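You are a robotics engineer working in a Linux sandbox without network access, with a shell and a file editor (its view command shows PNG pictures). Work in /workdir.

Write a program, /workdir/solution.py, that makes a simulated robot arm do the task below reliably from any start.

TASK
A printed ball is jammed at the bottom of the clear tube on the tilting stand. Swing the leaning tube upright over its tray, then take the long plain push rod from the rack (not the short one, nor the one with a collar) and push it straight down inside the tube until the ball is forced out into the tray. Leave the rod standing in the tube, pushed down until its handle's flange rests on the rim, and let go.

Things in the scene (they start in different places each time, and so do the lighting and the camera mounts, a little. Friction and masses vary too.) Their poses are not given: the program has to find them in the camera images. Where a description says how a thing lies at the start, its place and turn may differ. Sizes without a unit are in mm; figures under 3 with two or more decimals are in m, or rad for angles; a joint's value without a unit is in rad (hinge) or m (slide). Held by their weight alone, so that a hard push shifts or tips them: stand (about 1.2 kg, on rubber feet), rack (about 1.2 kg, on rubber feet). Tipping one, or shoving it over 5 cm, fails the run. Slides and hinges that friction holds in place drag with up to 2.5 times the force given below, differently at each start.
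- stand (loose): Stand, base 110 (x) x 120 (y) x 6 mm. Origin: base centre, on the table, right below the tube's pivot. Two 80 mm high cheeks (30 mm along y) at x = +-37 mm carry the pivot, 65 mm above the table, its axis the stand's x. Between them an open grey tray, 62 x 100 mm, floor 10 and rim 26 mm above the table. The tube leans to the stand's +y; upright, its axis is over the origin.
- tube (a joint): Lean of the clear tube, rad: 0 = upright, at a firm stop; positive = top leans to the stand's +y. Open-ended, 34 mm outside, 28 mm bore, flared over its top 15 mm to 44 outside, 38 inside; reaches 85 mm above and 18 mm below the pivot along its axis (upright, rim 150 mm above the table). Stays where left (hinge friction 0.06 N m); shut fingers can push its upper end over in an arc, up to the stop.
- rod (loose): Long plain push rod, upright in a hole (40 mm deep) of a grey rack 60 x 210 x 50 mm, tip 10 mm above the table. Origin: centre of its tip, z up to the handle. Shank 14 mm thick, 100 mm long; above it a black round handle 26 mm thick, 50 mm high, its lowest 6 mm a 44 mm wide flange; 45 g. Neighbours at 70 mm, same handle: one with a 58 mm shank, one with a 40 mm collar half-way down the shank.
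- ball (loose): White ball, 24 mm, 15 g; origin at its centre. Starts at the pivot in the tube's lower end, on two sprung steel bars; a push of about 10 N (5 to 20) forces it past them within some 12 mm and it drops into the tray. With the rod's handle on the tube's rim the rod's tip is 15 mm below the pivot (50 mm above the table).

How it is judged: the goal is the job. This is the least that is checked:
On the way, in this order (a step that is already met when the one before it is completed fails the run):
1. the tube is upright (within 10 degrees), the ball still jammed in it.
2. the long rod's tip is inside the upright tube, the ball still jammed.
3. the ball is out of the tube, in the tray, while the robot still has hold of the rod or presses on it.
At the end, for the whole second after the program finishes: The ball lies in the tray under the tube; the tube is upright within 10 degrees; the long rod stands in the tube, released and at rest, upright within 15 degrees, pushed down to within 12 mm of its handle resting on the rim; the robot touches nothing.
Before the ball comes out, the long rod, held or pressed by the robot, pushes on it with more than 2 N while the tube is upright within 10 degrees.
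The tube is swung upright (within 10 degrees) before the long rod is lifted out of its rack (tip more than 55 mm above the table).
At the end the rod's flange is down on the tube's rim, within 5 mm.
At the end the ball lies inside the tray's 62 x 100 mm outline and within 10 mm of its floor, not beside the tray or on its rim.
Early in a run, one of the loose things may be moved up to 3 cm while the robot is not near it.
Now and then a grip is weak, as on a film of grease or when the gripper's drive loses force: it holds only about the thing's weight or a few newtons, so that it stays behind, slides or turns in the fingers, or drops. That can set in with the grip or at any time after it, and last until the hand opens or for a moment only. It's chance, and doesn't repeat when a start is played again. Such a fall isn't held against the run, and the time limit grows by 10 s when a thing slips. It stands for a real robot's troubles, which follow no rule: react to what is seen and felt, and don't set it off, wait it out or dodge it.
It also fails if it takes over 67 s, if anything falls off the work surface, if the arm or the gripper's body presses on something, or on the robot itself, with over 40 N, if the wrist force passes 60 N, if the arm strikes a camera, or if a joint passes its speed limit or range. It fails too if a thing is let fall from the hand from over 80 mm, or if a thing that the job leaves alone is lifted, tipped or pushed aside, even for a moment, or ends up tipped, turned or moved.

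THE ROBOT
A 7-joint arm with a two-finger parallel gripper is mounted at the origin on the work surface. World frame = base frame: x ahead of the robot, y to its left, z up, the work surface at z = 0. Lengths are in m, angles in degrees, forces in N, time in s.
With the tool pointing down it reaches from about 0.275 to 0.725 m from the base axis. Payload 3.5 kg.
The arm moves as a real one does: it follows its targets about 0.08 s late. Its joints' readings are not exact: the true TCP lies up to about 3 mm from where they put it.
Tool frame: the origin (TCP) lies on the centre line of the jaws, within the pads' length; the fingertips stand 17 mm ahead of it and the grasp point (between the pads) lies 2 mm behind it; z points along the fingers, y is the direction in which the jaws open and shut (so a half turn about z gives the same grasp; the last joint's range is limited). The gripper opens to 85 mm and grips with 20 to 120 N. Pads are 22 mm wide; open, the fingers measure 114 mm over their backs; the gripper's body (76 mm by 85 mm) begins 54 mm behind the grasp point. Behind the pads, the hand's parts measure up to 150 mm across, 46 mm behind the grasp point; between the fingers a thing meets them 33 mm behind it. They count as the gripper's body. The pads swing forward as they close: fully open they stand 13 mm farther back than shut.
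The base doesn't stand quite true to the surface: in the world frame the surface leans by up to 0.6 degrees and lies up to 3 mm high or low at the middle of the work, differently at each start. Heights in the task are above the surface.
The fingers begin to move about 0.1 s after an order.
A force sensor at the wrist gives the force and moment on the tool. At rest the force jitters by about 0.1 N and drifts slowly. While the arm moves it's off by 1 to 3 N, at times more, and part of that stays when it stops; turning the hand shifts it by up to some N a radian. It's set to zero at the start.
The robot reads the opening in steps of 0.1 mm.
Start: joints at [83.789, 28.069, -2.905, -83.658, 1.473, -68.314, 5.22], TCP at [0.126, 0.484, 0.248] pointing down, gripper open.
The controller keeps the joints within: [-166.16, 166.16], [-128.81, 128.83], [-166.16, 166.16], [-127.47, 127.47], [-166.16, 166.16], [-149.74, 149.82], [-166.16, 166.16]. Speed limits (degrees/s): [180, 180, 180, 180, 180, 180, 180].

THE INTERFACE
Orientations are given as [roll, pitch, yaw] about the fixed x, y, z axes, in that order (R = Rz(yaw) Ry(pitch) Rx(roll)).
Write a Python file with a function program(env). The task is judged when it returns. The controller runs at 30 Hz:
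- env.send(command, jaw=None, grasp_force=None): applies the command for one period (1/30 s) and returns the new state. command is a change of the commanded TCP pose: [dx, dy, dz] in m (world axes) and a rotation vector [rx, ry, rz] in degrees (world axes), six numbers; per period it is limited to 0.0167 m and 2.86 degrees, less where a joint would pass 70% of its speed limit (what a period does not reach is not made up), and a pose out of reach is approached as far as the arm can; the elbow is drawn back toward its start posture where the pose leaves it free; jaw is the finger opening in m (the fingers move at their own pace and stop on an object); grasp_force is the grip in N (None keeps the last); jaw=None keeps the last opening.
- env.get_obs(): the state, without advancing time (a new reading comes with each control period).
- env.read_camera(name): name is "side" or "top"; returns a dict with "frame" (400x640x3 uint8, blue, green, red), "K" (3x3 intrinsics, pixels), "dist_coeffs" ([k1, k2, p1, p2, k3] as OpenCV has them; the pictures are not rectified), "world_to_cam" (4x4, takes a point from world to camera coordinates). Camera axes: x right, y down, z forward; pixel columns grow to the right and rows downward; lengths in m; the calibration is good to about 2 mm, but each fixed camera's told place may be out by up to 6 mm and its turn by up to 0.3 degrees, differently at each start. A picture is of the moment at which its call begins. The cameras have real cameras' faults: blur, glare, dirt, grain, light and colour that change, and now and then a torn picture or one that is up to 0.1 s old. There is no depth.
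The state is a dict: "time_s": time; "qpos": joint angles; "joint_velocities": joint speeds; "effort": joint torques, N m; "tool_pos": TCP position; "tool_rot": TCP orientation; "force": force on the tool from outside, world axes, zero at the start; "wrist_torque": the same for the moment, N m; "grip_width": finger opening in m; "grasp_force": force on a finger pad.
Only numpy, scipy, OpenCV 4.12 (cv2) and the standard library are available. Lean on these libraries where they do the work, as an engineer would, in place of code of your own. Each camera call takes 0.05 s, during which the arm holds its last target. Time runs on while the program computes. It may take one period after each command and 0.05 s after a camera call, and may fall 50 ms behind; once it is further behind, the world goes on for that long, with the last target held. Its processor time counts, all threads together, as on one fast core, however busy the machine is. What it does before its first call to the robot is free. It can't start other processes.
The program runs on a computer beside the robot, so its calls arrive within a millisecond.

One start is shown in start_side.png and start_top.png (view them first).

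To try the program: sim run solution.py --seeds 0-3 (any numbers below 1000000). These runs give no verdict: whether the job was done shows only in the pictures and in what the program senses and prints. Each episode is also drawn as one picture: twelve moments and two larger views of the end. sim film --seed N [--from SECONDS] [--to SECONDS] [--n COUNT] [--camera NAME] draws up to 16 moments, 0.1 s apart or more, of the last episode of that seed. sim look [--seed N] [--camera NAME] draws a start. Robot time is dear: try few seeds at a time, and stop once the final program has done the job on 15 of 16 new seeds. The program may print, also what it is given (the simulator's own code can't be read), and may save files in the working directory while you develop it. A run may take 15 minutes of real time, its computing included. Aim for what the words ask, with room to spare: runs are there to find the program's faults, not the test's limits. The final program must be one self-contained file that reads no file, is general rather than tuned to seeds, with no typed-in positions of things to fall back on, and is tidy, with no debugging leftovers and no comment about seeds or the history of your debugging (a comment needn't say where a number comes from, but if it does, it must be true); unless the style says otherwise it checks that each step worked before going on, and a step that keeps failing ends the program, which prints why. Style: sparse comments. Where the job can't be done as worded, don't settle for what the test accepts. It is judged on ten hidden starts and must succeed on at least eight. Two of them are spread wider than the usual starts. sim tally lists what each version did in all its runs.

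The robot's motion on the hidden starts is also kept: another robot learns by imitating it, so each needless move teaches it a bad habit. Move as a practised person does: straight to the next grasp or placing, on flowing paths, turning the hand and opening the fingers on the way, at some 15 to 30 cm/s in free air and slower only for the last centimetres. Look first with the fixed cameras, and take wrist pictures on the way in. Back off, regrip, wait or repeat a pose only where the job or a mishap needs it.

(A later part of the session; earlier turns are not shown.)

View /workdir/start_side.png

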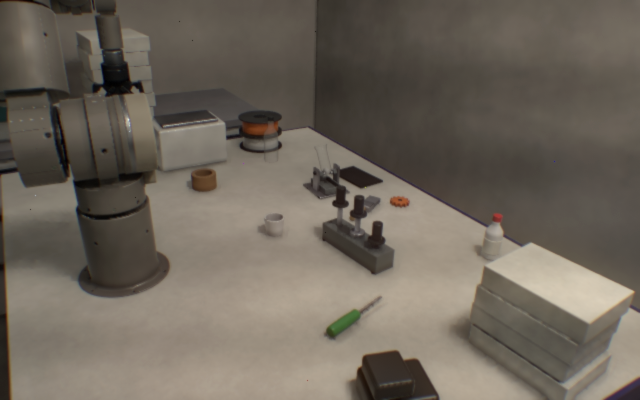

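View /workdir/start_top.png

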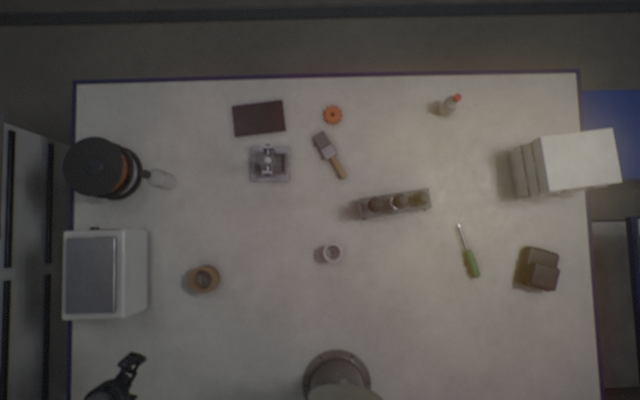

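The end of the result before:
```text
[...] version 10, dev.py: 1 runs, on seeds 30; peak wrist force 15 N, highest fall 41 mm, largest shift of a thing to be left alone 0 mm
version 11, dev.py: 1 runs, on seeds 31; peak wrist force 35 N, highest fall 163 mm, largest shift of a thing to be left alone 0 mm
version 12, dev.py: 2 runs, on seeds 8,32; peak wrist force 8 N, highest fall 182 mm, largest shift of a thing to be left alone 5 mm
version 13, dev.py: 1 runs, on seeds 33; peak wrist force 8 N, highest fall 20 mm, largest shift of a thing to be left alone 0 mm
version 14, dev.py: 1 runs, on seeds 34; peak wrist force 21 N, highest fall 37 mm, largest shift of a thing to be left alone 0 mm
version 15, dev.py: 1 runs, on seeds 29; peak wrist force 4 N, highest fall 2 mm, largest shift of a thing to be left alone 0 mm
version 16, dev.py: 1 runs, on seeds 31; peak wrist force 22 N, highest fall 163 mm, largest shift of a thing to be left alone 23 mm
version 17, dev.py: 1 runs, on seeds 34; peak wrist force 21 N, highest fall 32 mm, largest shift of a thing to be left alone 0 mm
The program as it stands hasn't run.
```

```bash
cd /workdir && sed -n 325,806p solution.py
```

```bash
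cd /workdir && sim run solution.py --seeds 100-103; ls -t pics | head; ls -t | head
```

```text

    def fit(self, view, reach, turn=0.0):
        """Returns the fitted patch, the yaw and the pixel of the thing's middle, less the known shift."""
        faces = self.faces(view, self.yaw + turn)
        patch = Patch(view, faces, 7 + reach, self.screen.faces(view) if self.screen else ())
        yaw, moved = patch.refine(lambda a: self.faces(view, a), self.yaw + turn, patch.slide(faces, reach))
        return patch, yaw, view.project(self.pos + self.MID * UP) + moved

    def settle(self, top, side, reach):
        """Fits the pose to both views, or to the top view alone if the other shows too little."""
        patch, self.yaw, uv_top = self.fit(top, 4)
        self.score["top"], self.gain["top"] = patch.score, patch.gain
        self.pos = top.point_at(uv_top, self.pos[2] + self.MID) - self.MID * UP
        patch, yaw, uv_side = self.fit(side, reach)
        self.score["side"], self.gain["side"] = patch.score, patch.gain
        if patch.score > 0.1 and patch.gain > 250:
            self.yaw = np.average([self.yaw, yaw], weights=list(self.gain.values()))
            pixels = [(top, uv_top + self.shift["top"]), (side, uv_side + self.shift["side"])]
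            self.pos = meet([(view.eye, view.ray(uv)) for view, uv in pixels], self.MID) - self.MID * UP
            self.shift = {view.name: uv - view.project(self.pos + self.MID * UP) for view, uv in pixels}
        else:
            del self.gain["side"]

    def sight(self, views, turns=(0.0,)):
        """Its place and yaw now, from those views that show it well; None if none does."""
        rays, yaws = [], []
        for view in (view for view in views if view.name in self.gain):
            patch, yaw, uv = max((self.fit(view, 14, turn) for turn in turns), key=lambda fit: fit[0].gain)
            if patch.gain > 0.45 * self.gain[view.name]:
                rays.append((view.eye, view.ray(uv)))
                yaws.append(yaw)
        if not rays:
            return None
        return meet(rays, self.pos[2] + self.MID, 1000) - self.MID * UP, np.mean(yaws)


def tube_edges(view, stand, lean):
    """How clearly the clear tube's two outlines show as dark lines at this lean, up to 1."""
    axis = rot_z(stand.yaw) @ [0, np.sin(lean), np.cos(lean)]
    along = np.linspace(0.028, TUBE_LEN, 20)
    centre = stand.pos + PIVOT_Z * UP + along[:, None] * axis
    sight = centre[10] - view.eye
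    radius = np.interp(along, [0.070, TUBE_LEN], [0.0165, 0.0215]) \
        + np.array([[-1.7], [0], [1.7]]) * np.linalg.norm(sight) / view.K[0, 0]
    points = centre + np.vstack([radius, -radius])[..., None] * unit(np.cross(axis, sight))
    uv = (view.project(points) + stand.shift[view.name]).astype(np.float32)
    grey = np.log(np.maximum(cv2.remap(view.grey, uv, None, cv2.INTER_CUBIC), 0) + 5).reshape(2, 3, -1)
    return float(np.tanh(((grey[:, 0] + grey[:, 2]) / 2 - grey[:, 1]) / 0.04).mean())


def find_stand(top, side, rack):
    """The rack may hide part of the stand from the side camera."""
    yaws = np.radians(np.arange(-90, 90, 15))
    for pos in stand_guesses(top):
        ball = top.point_at(top.project(pos + PIVOT_Z * UP) - rack.shift["top"], PIVOT_Z)
        stand = Thing(stand_model(), ball * LEVEL, 0.0, rack)
        patch = Patch(top, stand.faces(top, np.pi / 4))
        stand.yaw = max(yaws, key=lambda a: patch.match(stand.faces(top, a), 0))
        stand.settle(top, side, 3)
        if stand.score["top"] > 0.12 and sum(stand.score.values()) > 0.3:
            # The stand looks the same after a half turn; only the tube's lean tells its +y. Where the tube
            # leans along the line of sight that hardly shows, and the side to the robot's left is tried first.
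            leans = np.radians(np.arange(22, 49, 2))
            edges, others = (np.array([tube_edges(side, stand, s * a) for a in leans]) for s in (1, -1))
            shows = abs(heading(stand.yaw) @ unit(stand.pos - side.eye))
            if (edges.max() - others.max()) * shows + 0.4 * np.cos(stand.yaw) < 0:
                stand.yaw, edges = wrap(stand.yaw + np.pi), others
            seen = leans[edges > edges.max() - 0.1].mean()
            stand.lean = leans.mean() + 0.65 * (edges.max() > 0.6) * (seen - leans.mean())
            return stand
    return None


def collar_evidence(view, rack):
    """For each tall rod, how strongly a bright collar with its shadow shows at its foot."""
    tall = [s for s in SLOTS if s != rack.short]
    faces = rack.faces(view, parts=rack_model(rack.short, tall))
    patch = Patch(view, faces, 10)
    names = sorted({f[0] for f in faces})
    A = patch.layers(faces, 0, names)
    marks = []
    for slot in tall:
        cols = [names.index(n) for n in (f"collar{slot}z", f"collar{slot}", f"shade{slot}z")]
        marks.append(A[:, cols] @ ([0.4, 0.3, 0] if view.name == "top" else [0.1, 0.2, -0.15]))
        A[:, names.index("rackz")] += A[:, cols].sum(1)
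        A[:, cols] = 0
    A = np.column_stack([A, *marks])
    cov = np.linalg.inv(A.T @ A + 0.02 * np.eye(A.shape[1]))
    strength = (cov @ (A.T @ patch.seen) / np.sqrt(np.diag(cov)))[-2:]
    return dict(zip(tall, strength))


def find_rack(top, side):
    for pos, yaw in rack_guesses(top):
        rack = Thing(rack_model(None), pos, yaw)
        rack.settle(top, side, 8)
        scores = dict.fromkeys(SLOTS, 0.0)
        for view in (top, side):
            patch = Patch(view, rack.faces(view), 12)
            for slot in SLOTS:
                scores[slot] += patch.match(rack.faces(view, parts=rack_model(slot)), 0)
        rack.short = max(scores, key=scores.get)
        rack.parts = rack_model(rack.short)
        rack.settle(top, side, 8)
        if min(rack.score.values()) > 0.1 and sum(rack.score.values()) > 0.36:
            return rack
    return None


def rod_frame(axis):
    x = unit(np.cross(axis, [0.3, 0.9, 0.1]))
    return np.column_stack([x, np.cross(axis, x), axis])


def see_standing_rod(side, before, shift, neck, in_hand):
    """Fits a roughly upright rod near the given place of its flange, in the plane that faces the camera.
    Returns the flange's place and the rod's axis, or None."""
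    view = side.changes(before, neck)
    sight = neck - view.eye
    right = unit(np.cross(sight, UP))
    parts = [part for part in rod_model() if part[0] != "handle"] if in_hand else rod_model(0.06)
    tilts, reach = ((-0.3, -0.15, 0, 0.15, 0.3), (7, 7)) if in_hand else ((-0.12, 0, 0.12), (4, 5))

    def axis(tilt):
        return UP * np.cos(tilt) + right * np.sin(tilt)

    def draw(tilt):
        return [("shank" if "shank" in name else "handle", uv + shift)
                for name, uv in polygons(view, parts, neck, rod_frame(axis(tilt)))]

    patch = Patch(view, draw(0), 14)
    starts = [(tilt, patch.slide(draw(tilt), reach)) for tilt in tilts]
    tilt, moved = patch.refine(draw, *max(starts, key=lambda s: patch.match(draw(s[0]), s[1]) * (1 - abs(s[0]))))
    if patch.score < 0.03 or patch.tone[patch.names.index("shank" if in_hand else "handle")] > -0.18:
        return None
    ray = view.ray(view.project(neck) + moved)
    return view.eye + ray * (sight[:2] @ sight[:2]) / (ray[:2] @ sight[:2]), axis(tilt)


def find_lying_rod(top, before, shift):
    """Looks for the rod where the table has turned dark. Returns its flange's place and its axis, or None."""
    view = copy.copy(top)
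    view.grey = 100 * (top.grey + 5) / (cv2.GaussianBlur(before.grey, (3, 3), 0.6) + 5)
    lay = Rotation.from_euler("y", np.pi / 2 - REST_SLOPE).as_matrix()
    parts = rod_model() + [disc("glint", 0, 0, -SHANK, 0, 0.005, 2)]
    parts = [(*part[:3], part[3] @ lay.T + [-0.02, 0, RIM_R]) for part in parts]
    plan, r = view.plan(0.025), np.hypot(*plan_grid(16, 0))
    fits = []
    for _, spot in plan_peaks(mean_under(plan, (r > 0.045) & (r < 0.064)) - mean_under(plan, r < 0.015), 4):
        rod = Thing(parts, spot, 0.0)
        patch = Patch(view, [("", view.project(spot + RING * 0.13))], 0)
        for yaw in sorted(np.arange(36) * np.pi / 18, key=lambda a: -patch.match(rod.faces(view, a), 0))[:5]:
            yaw, moved = patch.refine(lambda a: rod.faces(view, a), yaw, patch.slide(rod.faces(view, yaw), 3), 6)
            gain, dark = patch.gain, patch.tone[patch.names.index("handle")] < -0.25
            patch.match(rod.faces(view, yaw, parts[:2]), moved)
            if dark and gain > 1.05 * patch.gain:
                neck = spot - 0.02 * heading(yaw) + RIM_R * UP
                neck = view.point_at(view.project(neck) + moved - shift, RIM_R)
                fits.append((gain, neck, heading(yaw) * np.cos(REST_SLOPE) + UP * np.sin(REST_SLOPE)))
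    best = max(fits, key=lambda fit: fit[0], default=(0,))
    return best[1:] if best[0] > 120 else None


# ---------------------------------------------------------------- motion

DT, LAG, ACCEL, FREE, TURN_RATE = 1 / 30, 0.075, 0.7, 0.28, np.radians(70)
SHOULDER_Z, WRIST_TO_TCP, SENSOR_TO_TCP, EASY_SPAN = 0.345, 0.344, 0.22, 0.728
STILL = np.zeros(3)


class Failure(Exception):
    pass


def hand_rotation(angles):
    """Fingers down, then pitched about the jaws' axis and yawed."""
    return Rotation.from_euler("xyz", [np.pi, *angles])


def capped(v, most):
    return v * min(1, most / (np.linalg.norm(v) + 1e-12))


def reach_excess(point, rot, lever):
    """How far the wrist would lie beyond an easy reach, with its place."""
    wrist = point - rot.apply(lever + WRIST_TO_TCP * UP)
    return np.hypot(*wrist[:2]) - np.sqrt(max(EASY_SPAN ** 2 - (wrist[2] - SHOULDER_Z) ** 2, 0)), wrist


def rounded_path(points, speeds, radius):
    """Close samples along a polyline with rounded corners, and the speed allowed at each."""
    samples, limits = [points[0]], [speeds[0]]
    for i in range(1, len(points)):
        a, b = points[i - 1], points[i]
        c = points[i + 1] if i + 1 < len(points) else b
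        first, second = np.linalg.norm(b - a), np.linalg.norm(c - b)
        enter = b + (a - b) * min(radius / (first + 1e-9), 0.5 if i > 1 else 0.9) * (second > 0)
        leave = b + (c - b) * min(radius / (second + 1e-9), 0.5 if i + 2 < len(points) else 0.9)
        n = int(np.linalg.norm(enter - samples[-1]) / 0.002) + 1
        samples += list(np.linspace(samples[-1], enter, n + 1)[1:])
        limits += [speeds[i - 1]] * n
        if second > 0:
            u = np.linspace(0, 1, int(np.linalg.norm(leave - enter) / 0.002) + 3)[1:, None]
            samples += list((1 - u) ** 2 * enter + 2 * u * (1 - u) * b + u ** 2 * leave)
            limits += list(speeds[i - 1] + u[:, 0] * (speeds[i] - speeds[i - 1]))
    samples, limits = np.array(samples), np.array(limits)
    keep = np.append(True, np.linalg.norm(np.diff(samples, axis=0), axis=1) > 1e-6)
    return samples[keep], limits[keep]


class Arm:
    """Steers one point of the hand (the TCP, or the tip of the held rod) and the hand's pitch and yaw.
    Near the end of its reach the hand leans about that point, so the elbow stays bent."""

    def __init__(self, env):
        self.env, self.obs = env, env.get_obs()
        self.pos, self.angles = self.obs["tool_pos"].copy(), np.array([0, np.radians(self.obs["tool_rot"][2])])
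        self.lever, self.lean, self.velocity = STILL, STILL, STILL
        self.jaw = self.grip = None
        self.target, self.target_rot = self.pos.copy(), self.rot
        self.sent = deque([(self.obs["time_s"], STILL, STILL)], maxlen=4)
        self.loads = deque(maxlen=30)
        self.loads.append(np.append(self.obs["force"], self.obs["wrist_torque"]))

    @property
    def rot(self):
        return Rotation.from_euler("xyz", self.obs["tool_rot"], degrees=True)

    @property
    def point(self):
        return self.obs["tool_pos"] + self.rot.apply(self.lever)

    def steer_point(self, lever):
        """Makes another point of the hand, given in the tool frame, the steered one."""
        self.pos = self.pos + self.target_rot.apply(lever - self.lever)
        self.lever = lever

    def baseline(self, samples):
        return np.median(list(self.loads)[-samples:], axis=0)

    def force(self, zero):
        """The force on the steered point. Its level part comes from the moment, which is far less noisy."""
        _, _, fz, mx, my, _ = self.loads[-1] - zero
        x, y, z = self.rot.apply(self.lever + SENSOR_TO_TCP * UP)
        return np.array([(my + x * fz) / z, (y * fz - mx) / z, fz])

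    def step(self, pos=None, angles=None):
        pos = self.pos if pos is None else pos
        self.pos, self.velocity = pos, (pos - self.pos) / DT
        self.angles = self.angles if angles is None else angles
        rot = hand_rotation(self.angles)
        excess, wrist = reach_excess(pos, rot, self.lever)
        lean = 0.008 * np.logaddexp(0, excess / 0.008) / max(wrist[2] - pos[2], 0.25)
        self.lean = self.lean + capped(lean * unit(np.cross(wrist, UP)) - self.lean, 0.5 * DT)
        rot = Rotation.from_rotvec(self.lean) * rot
        shift = capped(pos - rot.apply(self.lever) - self.target, 0.016)
        turn = capped((rot * self.target_rot.inv()).as_rotvec(), 0.049)
        self.obs = self.env.send(np.append(shift, np.degrees(turn)), jaw=self.jaw, grasp_force=self.grip)
        self.target, self.target_rot = self.target + shift, Rotation.from_rotvec(turn) * self.target_rot
        self.sent.append((self.obs["time_s"], shift, turn))
        self.loads.append(np.append(self.obs["force"], self.obs["wrist_torque"]))

    def track(self):
        """Orders are relative, and the controller may cut them: in free air, pulls the reckoned target
        toward what the arm's reading and its lag imply."""
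        pending = [(np.clip((t + LAG - self.obs["time_s"]) / DT, 0, 1), shift, turn) for t, shift, turn in self.sent]
        miss = self.obs["tool_pos"] + sum(k * shift for k, shift, _ in pending) - self.target
        twist = (self.rot * self.target_rot.inv()).as_rotvec() + sum(k * turn for k, _, turn in pending)
        self.target = self.target + 0.03 * miss + 0.2 * (miss - capped(miss, 0.005))
        self.target_rot = Rotation.from_rotvec(0.03 * twist + 0.2 * (twist - capped(twist, 0.03))) * self.target_rot

    def steer(self, velocity, accel=ACCEL):
        self.step(self.pos + (self.velocity + capped(velocity - self.velocity, accel * DT)) * DT)

    def brake(self):
        while np.linalg.norm(self.velocity) > 1e-6:
            self.steer(STILL, 1.5)

    def relieve(self):
        """Stops dead and takes the load off whatever the steered point has met below it."""
        self.step(at_height(self.pos, self.point[2] + 0.0006))
        self.velocity = STILL

    def hold(self, ticks):
        for _ in range(ticks):
            self.step()

    def move(self, legs, angles=None, end_speed=0.0, radius=0.06, turn=(0.0, 0.85), watch=None):
        """Flows through legs of (point, speed), turning over the given share of the way. watch(distance left)
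        is called each period; the move ends early, returning False, when it gives True."""
        path, limit = rounded_path([self.pos] + [p for p, _ in legs], [v for _, v in legs], radius)
        if len(path) < 2:
            return True
        ds = np.linalg.norm(np.diff(path, axis=0), axis=1)
        s = np.append(0, np.cumsum(ds))
        bend = np.linalg.norm(np.diff(np.diff(path, axis=0) / ds[:, None], axis=0), axis=1) * 2 / (ds[1:] + ds[:-1])
        limit[1:-1] = np.minimum(limit[1:-1], np.sqrt(1.5 * ACCEL / (bend + 1e-6)))
        start = self.angles
        swing = np.zeros(2) if angles is None else angles - start
        share = np.clip((s / s[-1] - turn[0]) / (turn[1] - turn[0]), 0, 1)
        share = share * share * (3 - 2 * share)
        limit = np.minimum(limit, TURN_RATE / (np.gradient(share, s) * np.linalg.norm(swing) + 1e-6))
        limit[-1] = end_speed
        for i in range(len(ds) - 1, -1, -1):
            limit[i] = min(limit[i], np.sqrt(limit[i + 1] ** 2 + 2 * ACCEL * ds[i]))
        done, speed = 0.0, np.linalg.norm(self.velocity)
        while done < s[-1]:
            speed = max(min(speed + ACCEL * DT, np.interp(done + speed * DT / 2, s, limit)), 0.005)
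            done = min(done + speed * DT, s[-1])
            point = np.array([np.interp(done, s, axis) for axis in path.T])
            self.step(point, start + swing * np.interp(done, s, share))
            self.track()
            if watch and watch(s[-1] - done):
                return False
        self.velocity = unit(path[-1] - path[-2]) * end_speed
        return True


def give_way(force, deadband, gain=0.004):
    """A level velocity that yields to the part of a force beyond the deadband."""
    level = force * LEVEL
    return capped((level - capped(level, deadband)) * gain, 0.025)


def at_height(point, z):
    return np.append(point[:2], z)


# ---------------------------------------------------------------- the job

FINGER_BACK = 0.009  # from the TCP to the back of a shut finger
GRIP_ABOVE_NECK = 0.029  # the fingertips end just above the flange, which backs the push if the grip slides
OPEN, GRIP, WEAK = 0.056, 60, 20
TRAVEL_Z, CARRY_Z, HOVER_Z = 0.215, 0.205, 0.180
SEATED_Z = RIM_Z - SHANK
# Fingers, linkage and body, as boxes in the tool frame with some room: half x, half y, front z, rear z.
HAND = ((0.015, 0.040, 0.020, -0.02), (0.024, 0.074, -0.02, -0.11), (0.044, 0.048, -0.05, -0.30))


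class Job:
    def __init__(self, env):
        self.env, self.arm = env, Arm(env)
        self.home = self.arm.pos, self.arm.angles
        self.offset = STILL  # from where the cameras put a thing to where the arm feels it

    def look(self, *names, shots=1):
        return [View(name, [self.env.read_camera(name) for _ in range(shots)]) for name in names]

    def survey(self):
        self.stand = self.rack = None
        collar = Counter()
        for shots in (1, 3, 3):
            self.top, self.side = self.look("top", "side", shots=shots)
            self.rack = self.rack or find_rack(self.top, self.side)
            if self.rack:
                self.stand = self.stand or find_stand(self.top, self.side, self.rack)
                collar.update(collar_evidence(self.top, self.rack))
                collar.update(collar_evidence(self.side, self.rack))
            if self.stand and self.rack and np.ptp(list(collar.values())) > 0.45:
                break
        if not (self.stand and self.rack):
            raise Failure("the stand and the rack were not both found")
        self.slot = min(collar, key=collar.get)
        # With the jaws along the side camera's line of sight, it sees any slide or turn of the rod between them.
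        self.carry_yaw = bearing(self.stand.pos - self.side.eye) - np.pi / 2

    def withdraw(self):
        """Back to the start pose, where the arm hides nothing from the cameras."""
        arm = self.arm
        arm.steer_point(STILL)
        pos, angles = self.home
        arm.move([(at_height(arm.pos, max(arm.pos[2], 0.27)), FREE), (pos, FREE)], angles, turn=(0.15, 1.0))

    def approach(self, thing, plan, glance_at, watch=lambda left: False, **how):
        """Follows plan(), glancing at the thing on the way in and aiming anew if it has been moved."""
        arm, glanced, moved = self.arm, False, False

        def glance(left):
            nonlocal glanced, moved
            if not glanced and left < glance_at:
                seen = thing.sight(self.look("side" if thing.gain.get("side", 0) > 450 else "top"))
                glanced, moved = True, seen is None or np.linalg.norm(seen[0] - thing.pos) > 0.005
            return moved or watch(left)

        arrived = arm.move(*plan(), watch=glance, **how)
        if not moved:
            return arrived
        arm.brake()
        seen = thing.sight(self.look("top", "side"), TURNS)
        if seen is None:
            self.withdraw()
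            views = self.look("top", "side", shots=3)
            found = find_rack(*views)
            if found and thing is self.stand:
                found = find_stand(*views, found)
            if found is None:
                raise Failure("lost sight of the stand or the rack")
            seen = found.pos, thing.yaw + wrap(found.yaw - thing.yaw, np.pi)
        thing.pos, thing.yaw = seen
        return arm.move(*plan(), watch=watch, **{**how, "turn": (0.0, 0.5)})

    # ------------------------------------------------------------ the tube

    def swing_tube(self):
        for attempt in range(4):
            outcome = self.push_tube(first_try=attempt == 0)
            if outcome == "upright":
                return
            print(f"Swinging the tube: {outcome}")
            self.arm.brake()
            self.arm.move(self.leave_tube())
            if outcome != "it jammed":
                self.stand.lean = min(self.stand.lean + 0.12, 0.95)
            if outcome == "nothing felt" and attempt > 0:
                self.stand.yaw = wrap(self.stand.yaw + np.pi)
        raise Failure("the tube could not be swung to its stop")

    def leave_tube(self):
        clear = self.arm.pos + 0.008 * rot_z(self.stand.yaw)[:, 1]
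        return [(clear + 0.008 * UP, 0.12), (at_height(clear, TRAVEL_Z), FREE)]

    def push_tube(self, first_try):
        """The back of the shut fingers carries the rim's lower edge along its arc until the stop is felt."""
        arm, stand = self.arm, self.stand
        leans = np.linspace(0, stand.lean, 20)
        arc_y = TUBE_LEN * np.sin(leans) + RIM_R * np.cos(leans) + FINGER_BACK
        arc_z = PIVOT_Z + TUBE_LEN * np.cos(leans) - RIM_R * np.sin(leans) - 0.008 * leans
        # The rim locks by friction unless the finger rises with it, so the way in rises too, just less
        # steeply than the finger's linkage flares.
        arc_y, arc_z = np.append(arc_y, arc_y[-1] + 0.03), np.append(arc_z, arc_z[-1] - 0.024)

        def plan():
            entry, near = (stand.pos + rot_z(stand.yaw) @ [0, y, np.interp(y, arc_y, arc_z)]
                           for y in (arc_y[-1], arc_y[-1] - 0.018))
            legs = [(at_height(entry, min(arm.pos[2], TRAVEL_Z)), FREE), (entry, 0.2), (near, 0.08)]
            return legs, np.array([0, wrap(stand.yaw, np.pi)])

        arm.jaw = 0.0
        self.approach(stand, plan, 0.15, end_speed=0.06, turn=(0.0, 0.8))
        outward, zero = rot_z(stand.yaw)[:, 1], arm.baseline(12)
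        drag, lift = [], 0.0
        while True:
            y = (arm.pos - stand.pos) @ outward
            z = stand.pos[2] + np.interp(y - 0.003, arc_y, arc_z) + lift * np.clip((y - arc_y[0]) / 0.025, 0, 1)
            ahead = unit(np.array([-0.003, z - arm.pos[2]])) * np.interp(y - arc_y[0], [0.008, 0.020], [0.02, 0.08])
            arm.steer(ahead[0] * outward + ahead[1] * UP)
            force = arm.force(zero)
            drag.append(force @ outward)
            lift = min(lift + 0.0005 * max(drag[-1] - 2.8, 0), 0.006)
            short = (arm.point - stand.pos) @ outward - arc_y[0]
            usual = np.median(drag[-9:])
            if short < 0.013 and drag[-1] > max(usual + 1.2, 2.4):
                break
            if min(drag[-5:]) > 6 or drag[-1] > 11 or force[2] > 14:
                return "it jammed"
            if short < -0.018:
                return "nothing felt" if max(drag) < 0.5 else "no stop felt"
        if first_try and np.sum(np.array(drag) > 0.35) < 9:
            return "its rim was missed"
        self.offset = outward * (short + 0.0005)
        arm.velocity = STILL
        return "upright"

    # ------------------------------------------------------------ taking the rod

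    def entering(self, depth, opening=OPEN):
        """A watch for the way in to a grasp: opens the jaws, and stops if the fingers land on something."""
        zero = None

        def watch(left):
            nonlocal zero
            if self.arm.point[2] > 0.185:
                self.arm.jaw = opening
            if left > depth or zero is None:
                zero = self.arm.baseline(5)
            return self.arm.force(zero)[2] > 7

        return watch

    def close_jaws(self):
        """Shuts the jaws, yielding sideways as they centre on the handle."""
        arm = self.arm
```

```text
seed 100: ran (14.47 s, 0.23 s of it while the program computed)
  peaks (forces smoothed over 0.04 s; joint_speed as a share of its limit): {'wrist_N': 7.33, 'joint_speed': 0.29}
  printed:
    Done: the rod is pushed home, with its flange on the rim
seed 101: ran (15.76 s, 0.33 s of it while the program computed)
  peaks (forces smoothed over 0.04 s; joint_speed as a share of its limit): {'wrist_N': 14.44, 'joint_speed': 0.27}
  printed:
    Done: the rod is pushed home, with its flange on the rim
seed 102: ran (16.97 s, 0.44 s of it while the program computed)
  peaks (forces smoothed over 0.04 s; joint_speed as a share of its limit): {'wrist_N': 14.28, 'joint_speed': 0.38}
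  printed:
    Done: the rod is pushed home, with its flange on the rim
seed 103: stopped at 25.92 s: the arm or the gripper's body pressed on something with over 40 N (arm upper2 on table_c0) (25.92 s, 0.73 s of it while the program computed)
  peaks (forces smoothed over 0.04 s; joint_speed as a share of its limit): {'wrist_N': 13.61, 'joint_speed': 0.7}
  printed:
    The rod is not in the tube; looking for it
seed 100 drawn, picture: /workdir/pics/film_68_100.png
seed 101 drawn, picture: /workdir/pics/film_68_101.png
seed 102 drawn, picture: /workdir/pics/film_68_102.png
seed 103 drawn, picture: /workdir/pics/film_68_103.png
4 run
film_68_103.png
film_68_102.png
film_68_101.png
film_68_100.png
film_64_34.png
film_63_31.png
film_62_29.png
p.png
film_61_34.png
film_60_33.png
pics
dev.py
data
runs
mk.sh
solution.py
core.py
act.py
vis.py
sw.py
```

View /workdir/pics/film_68_103.png

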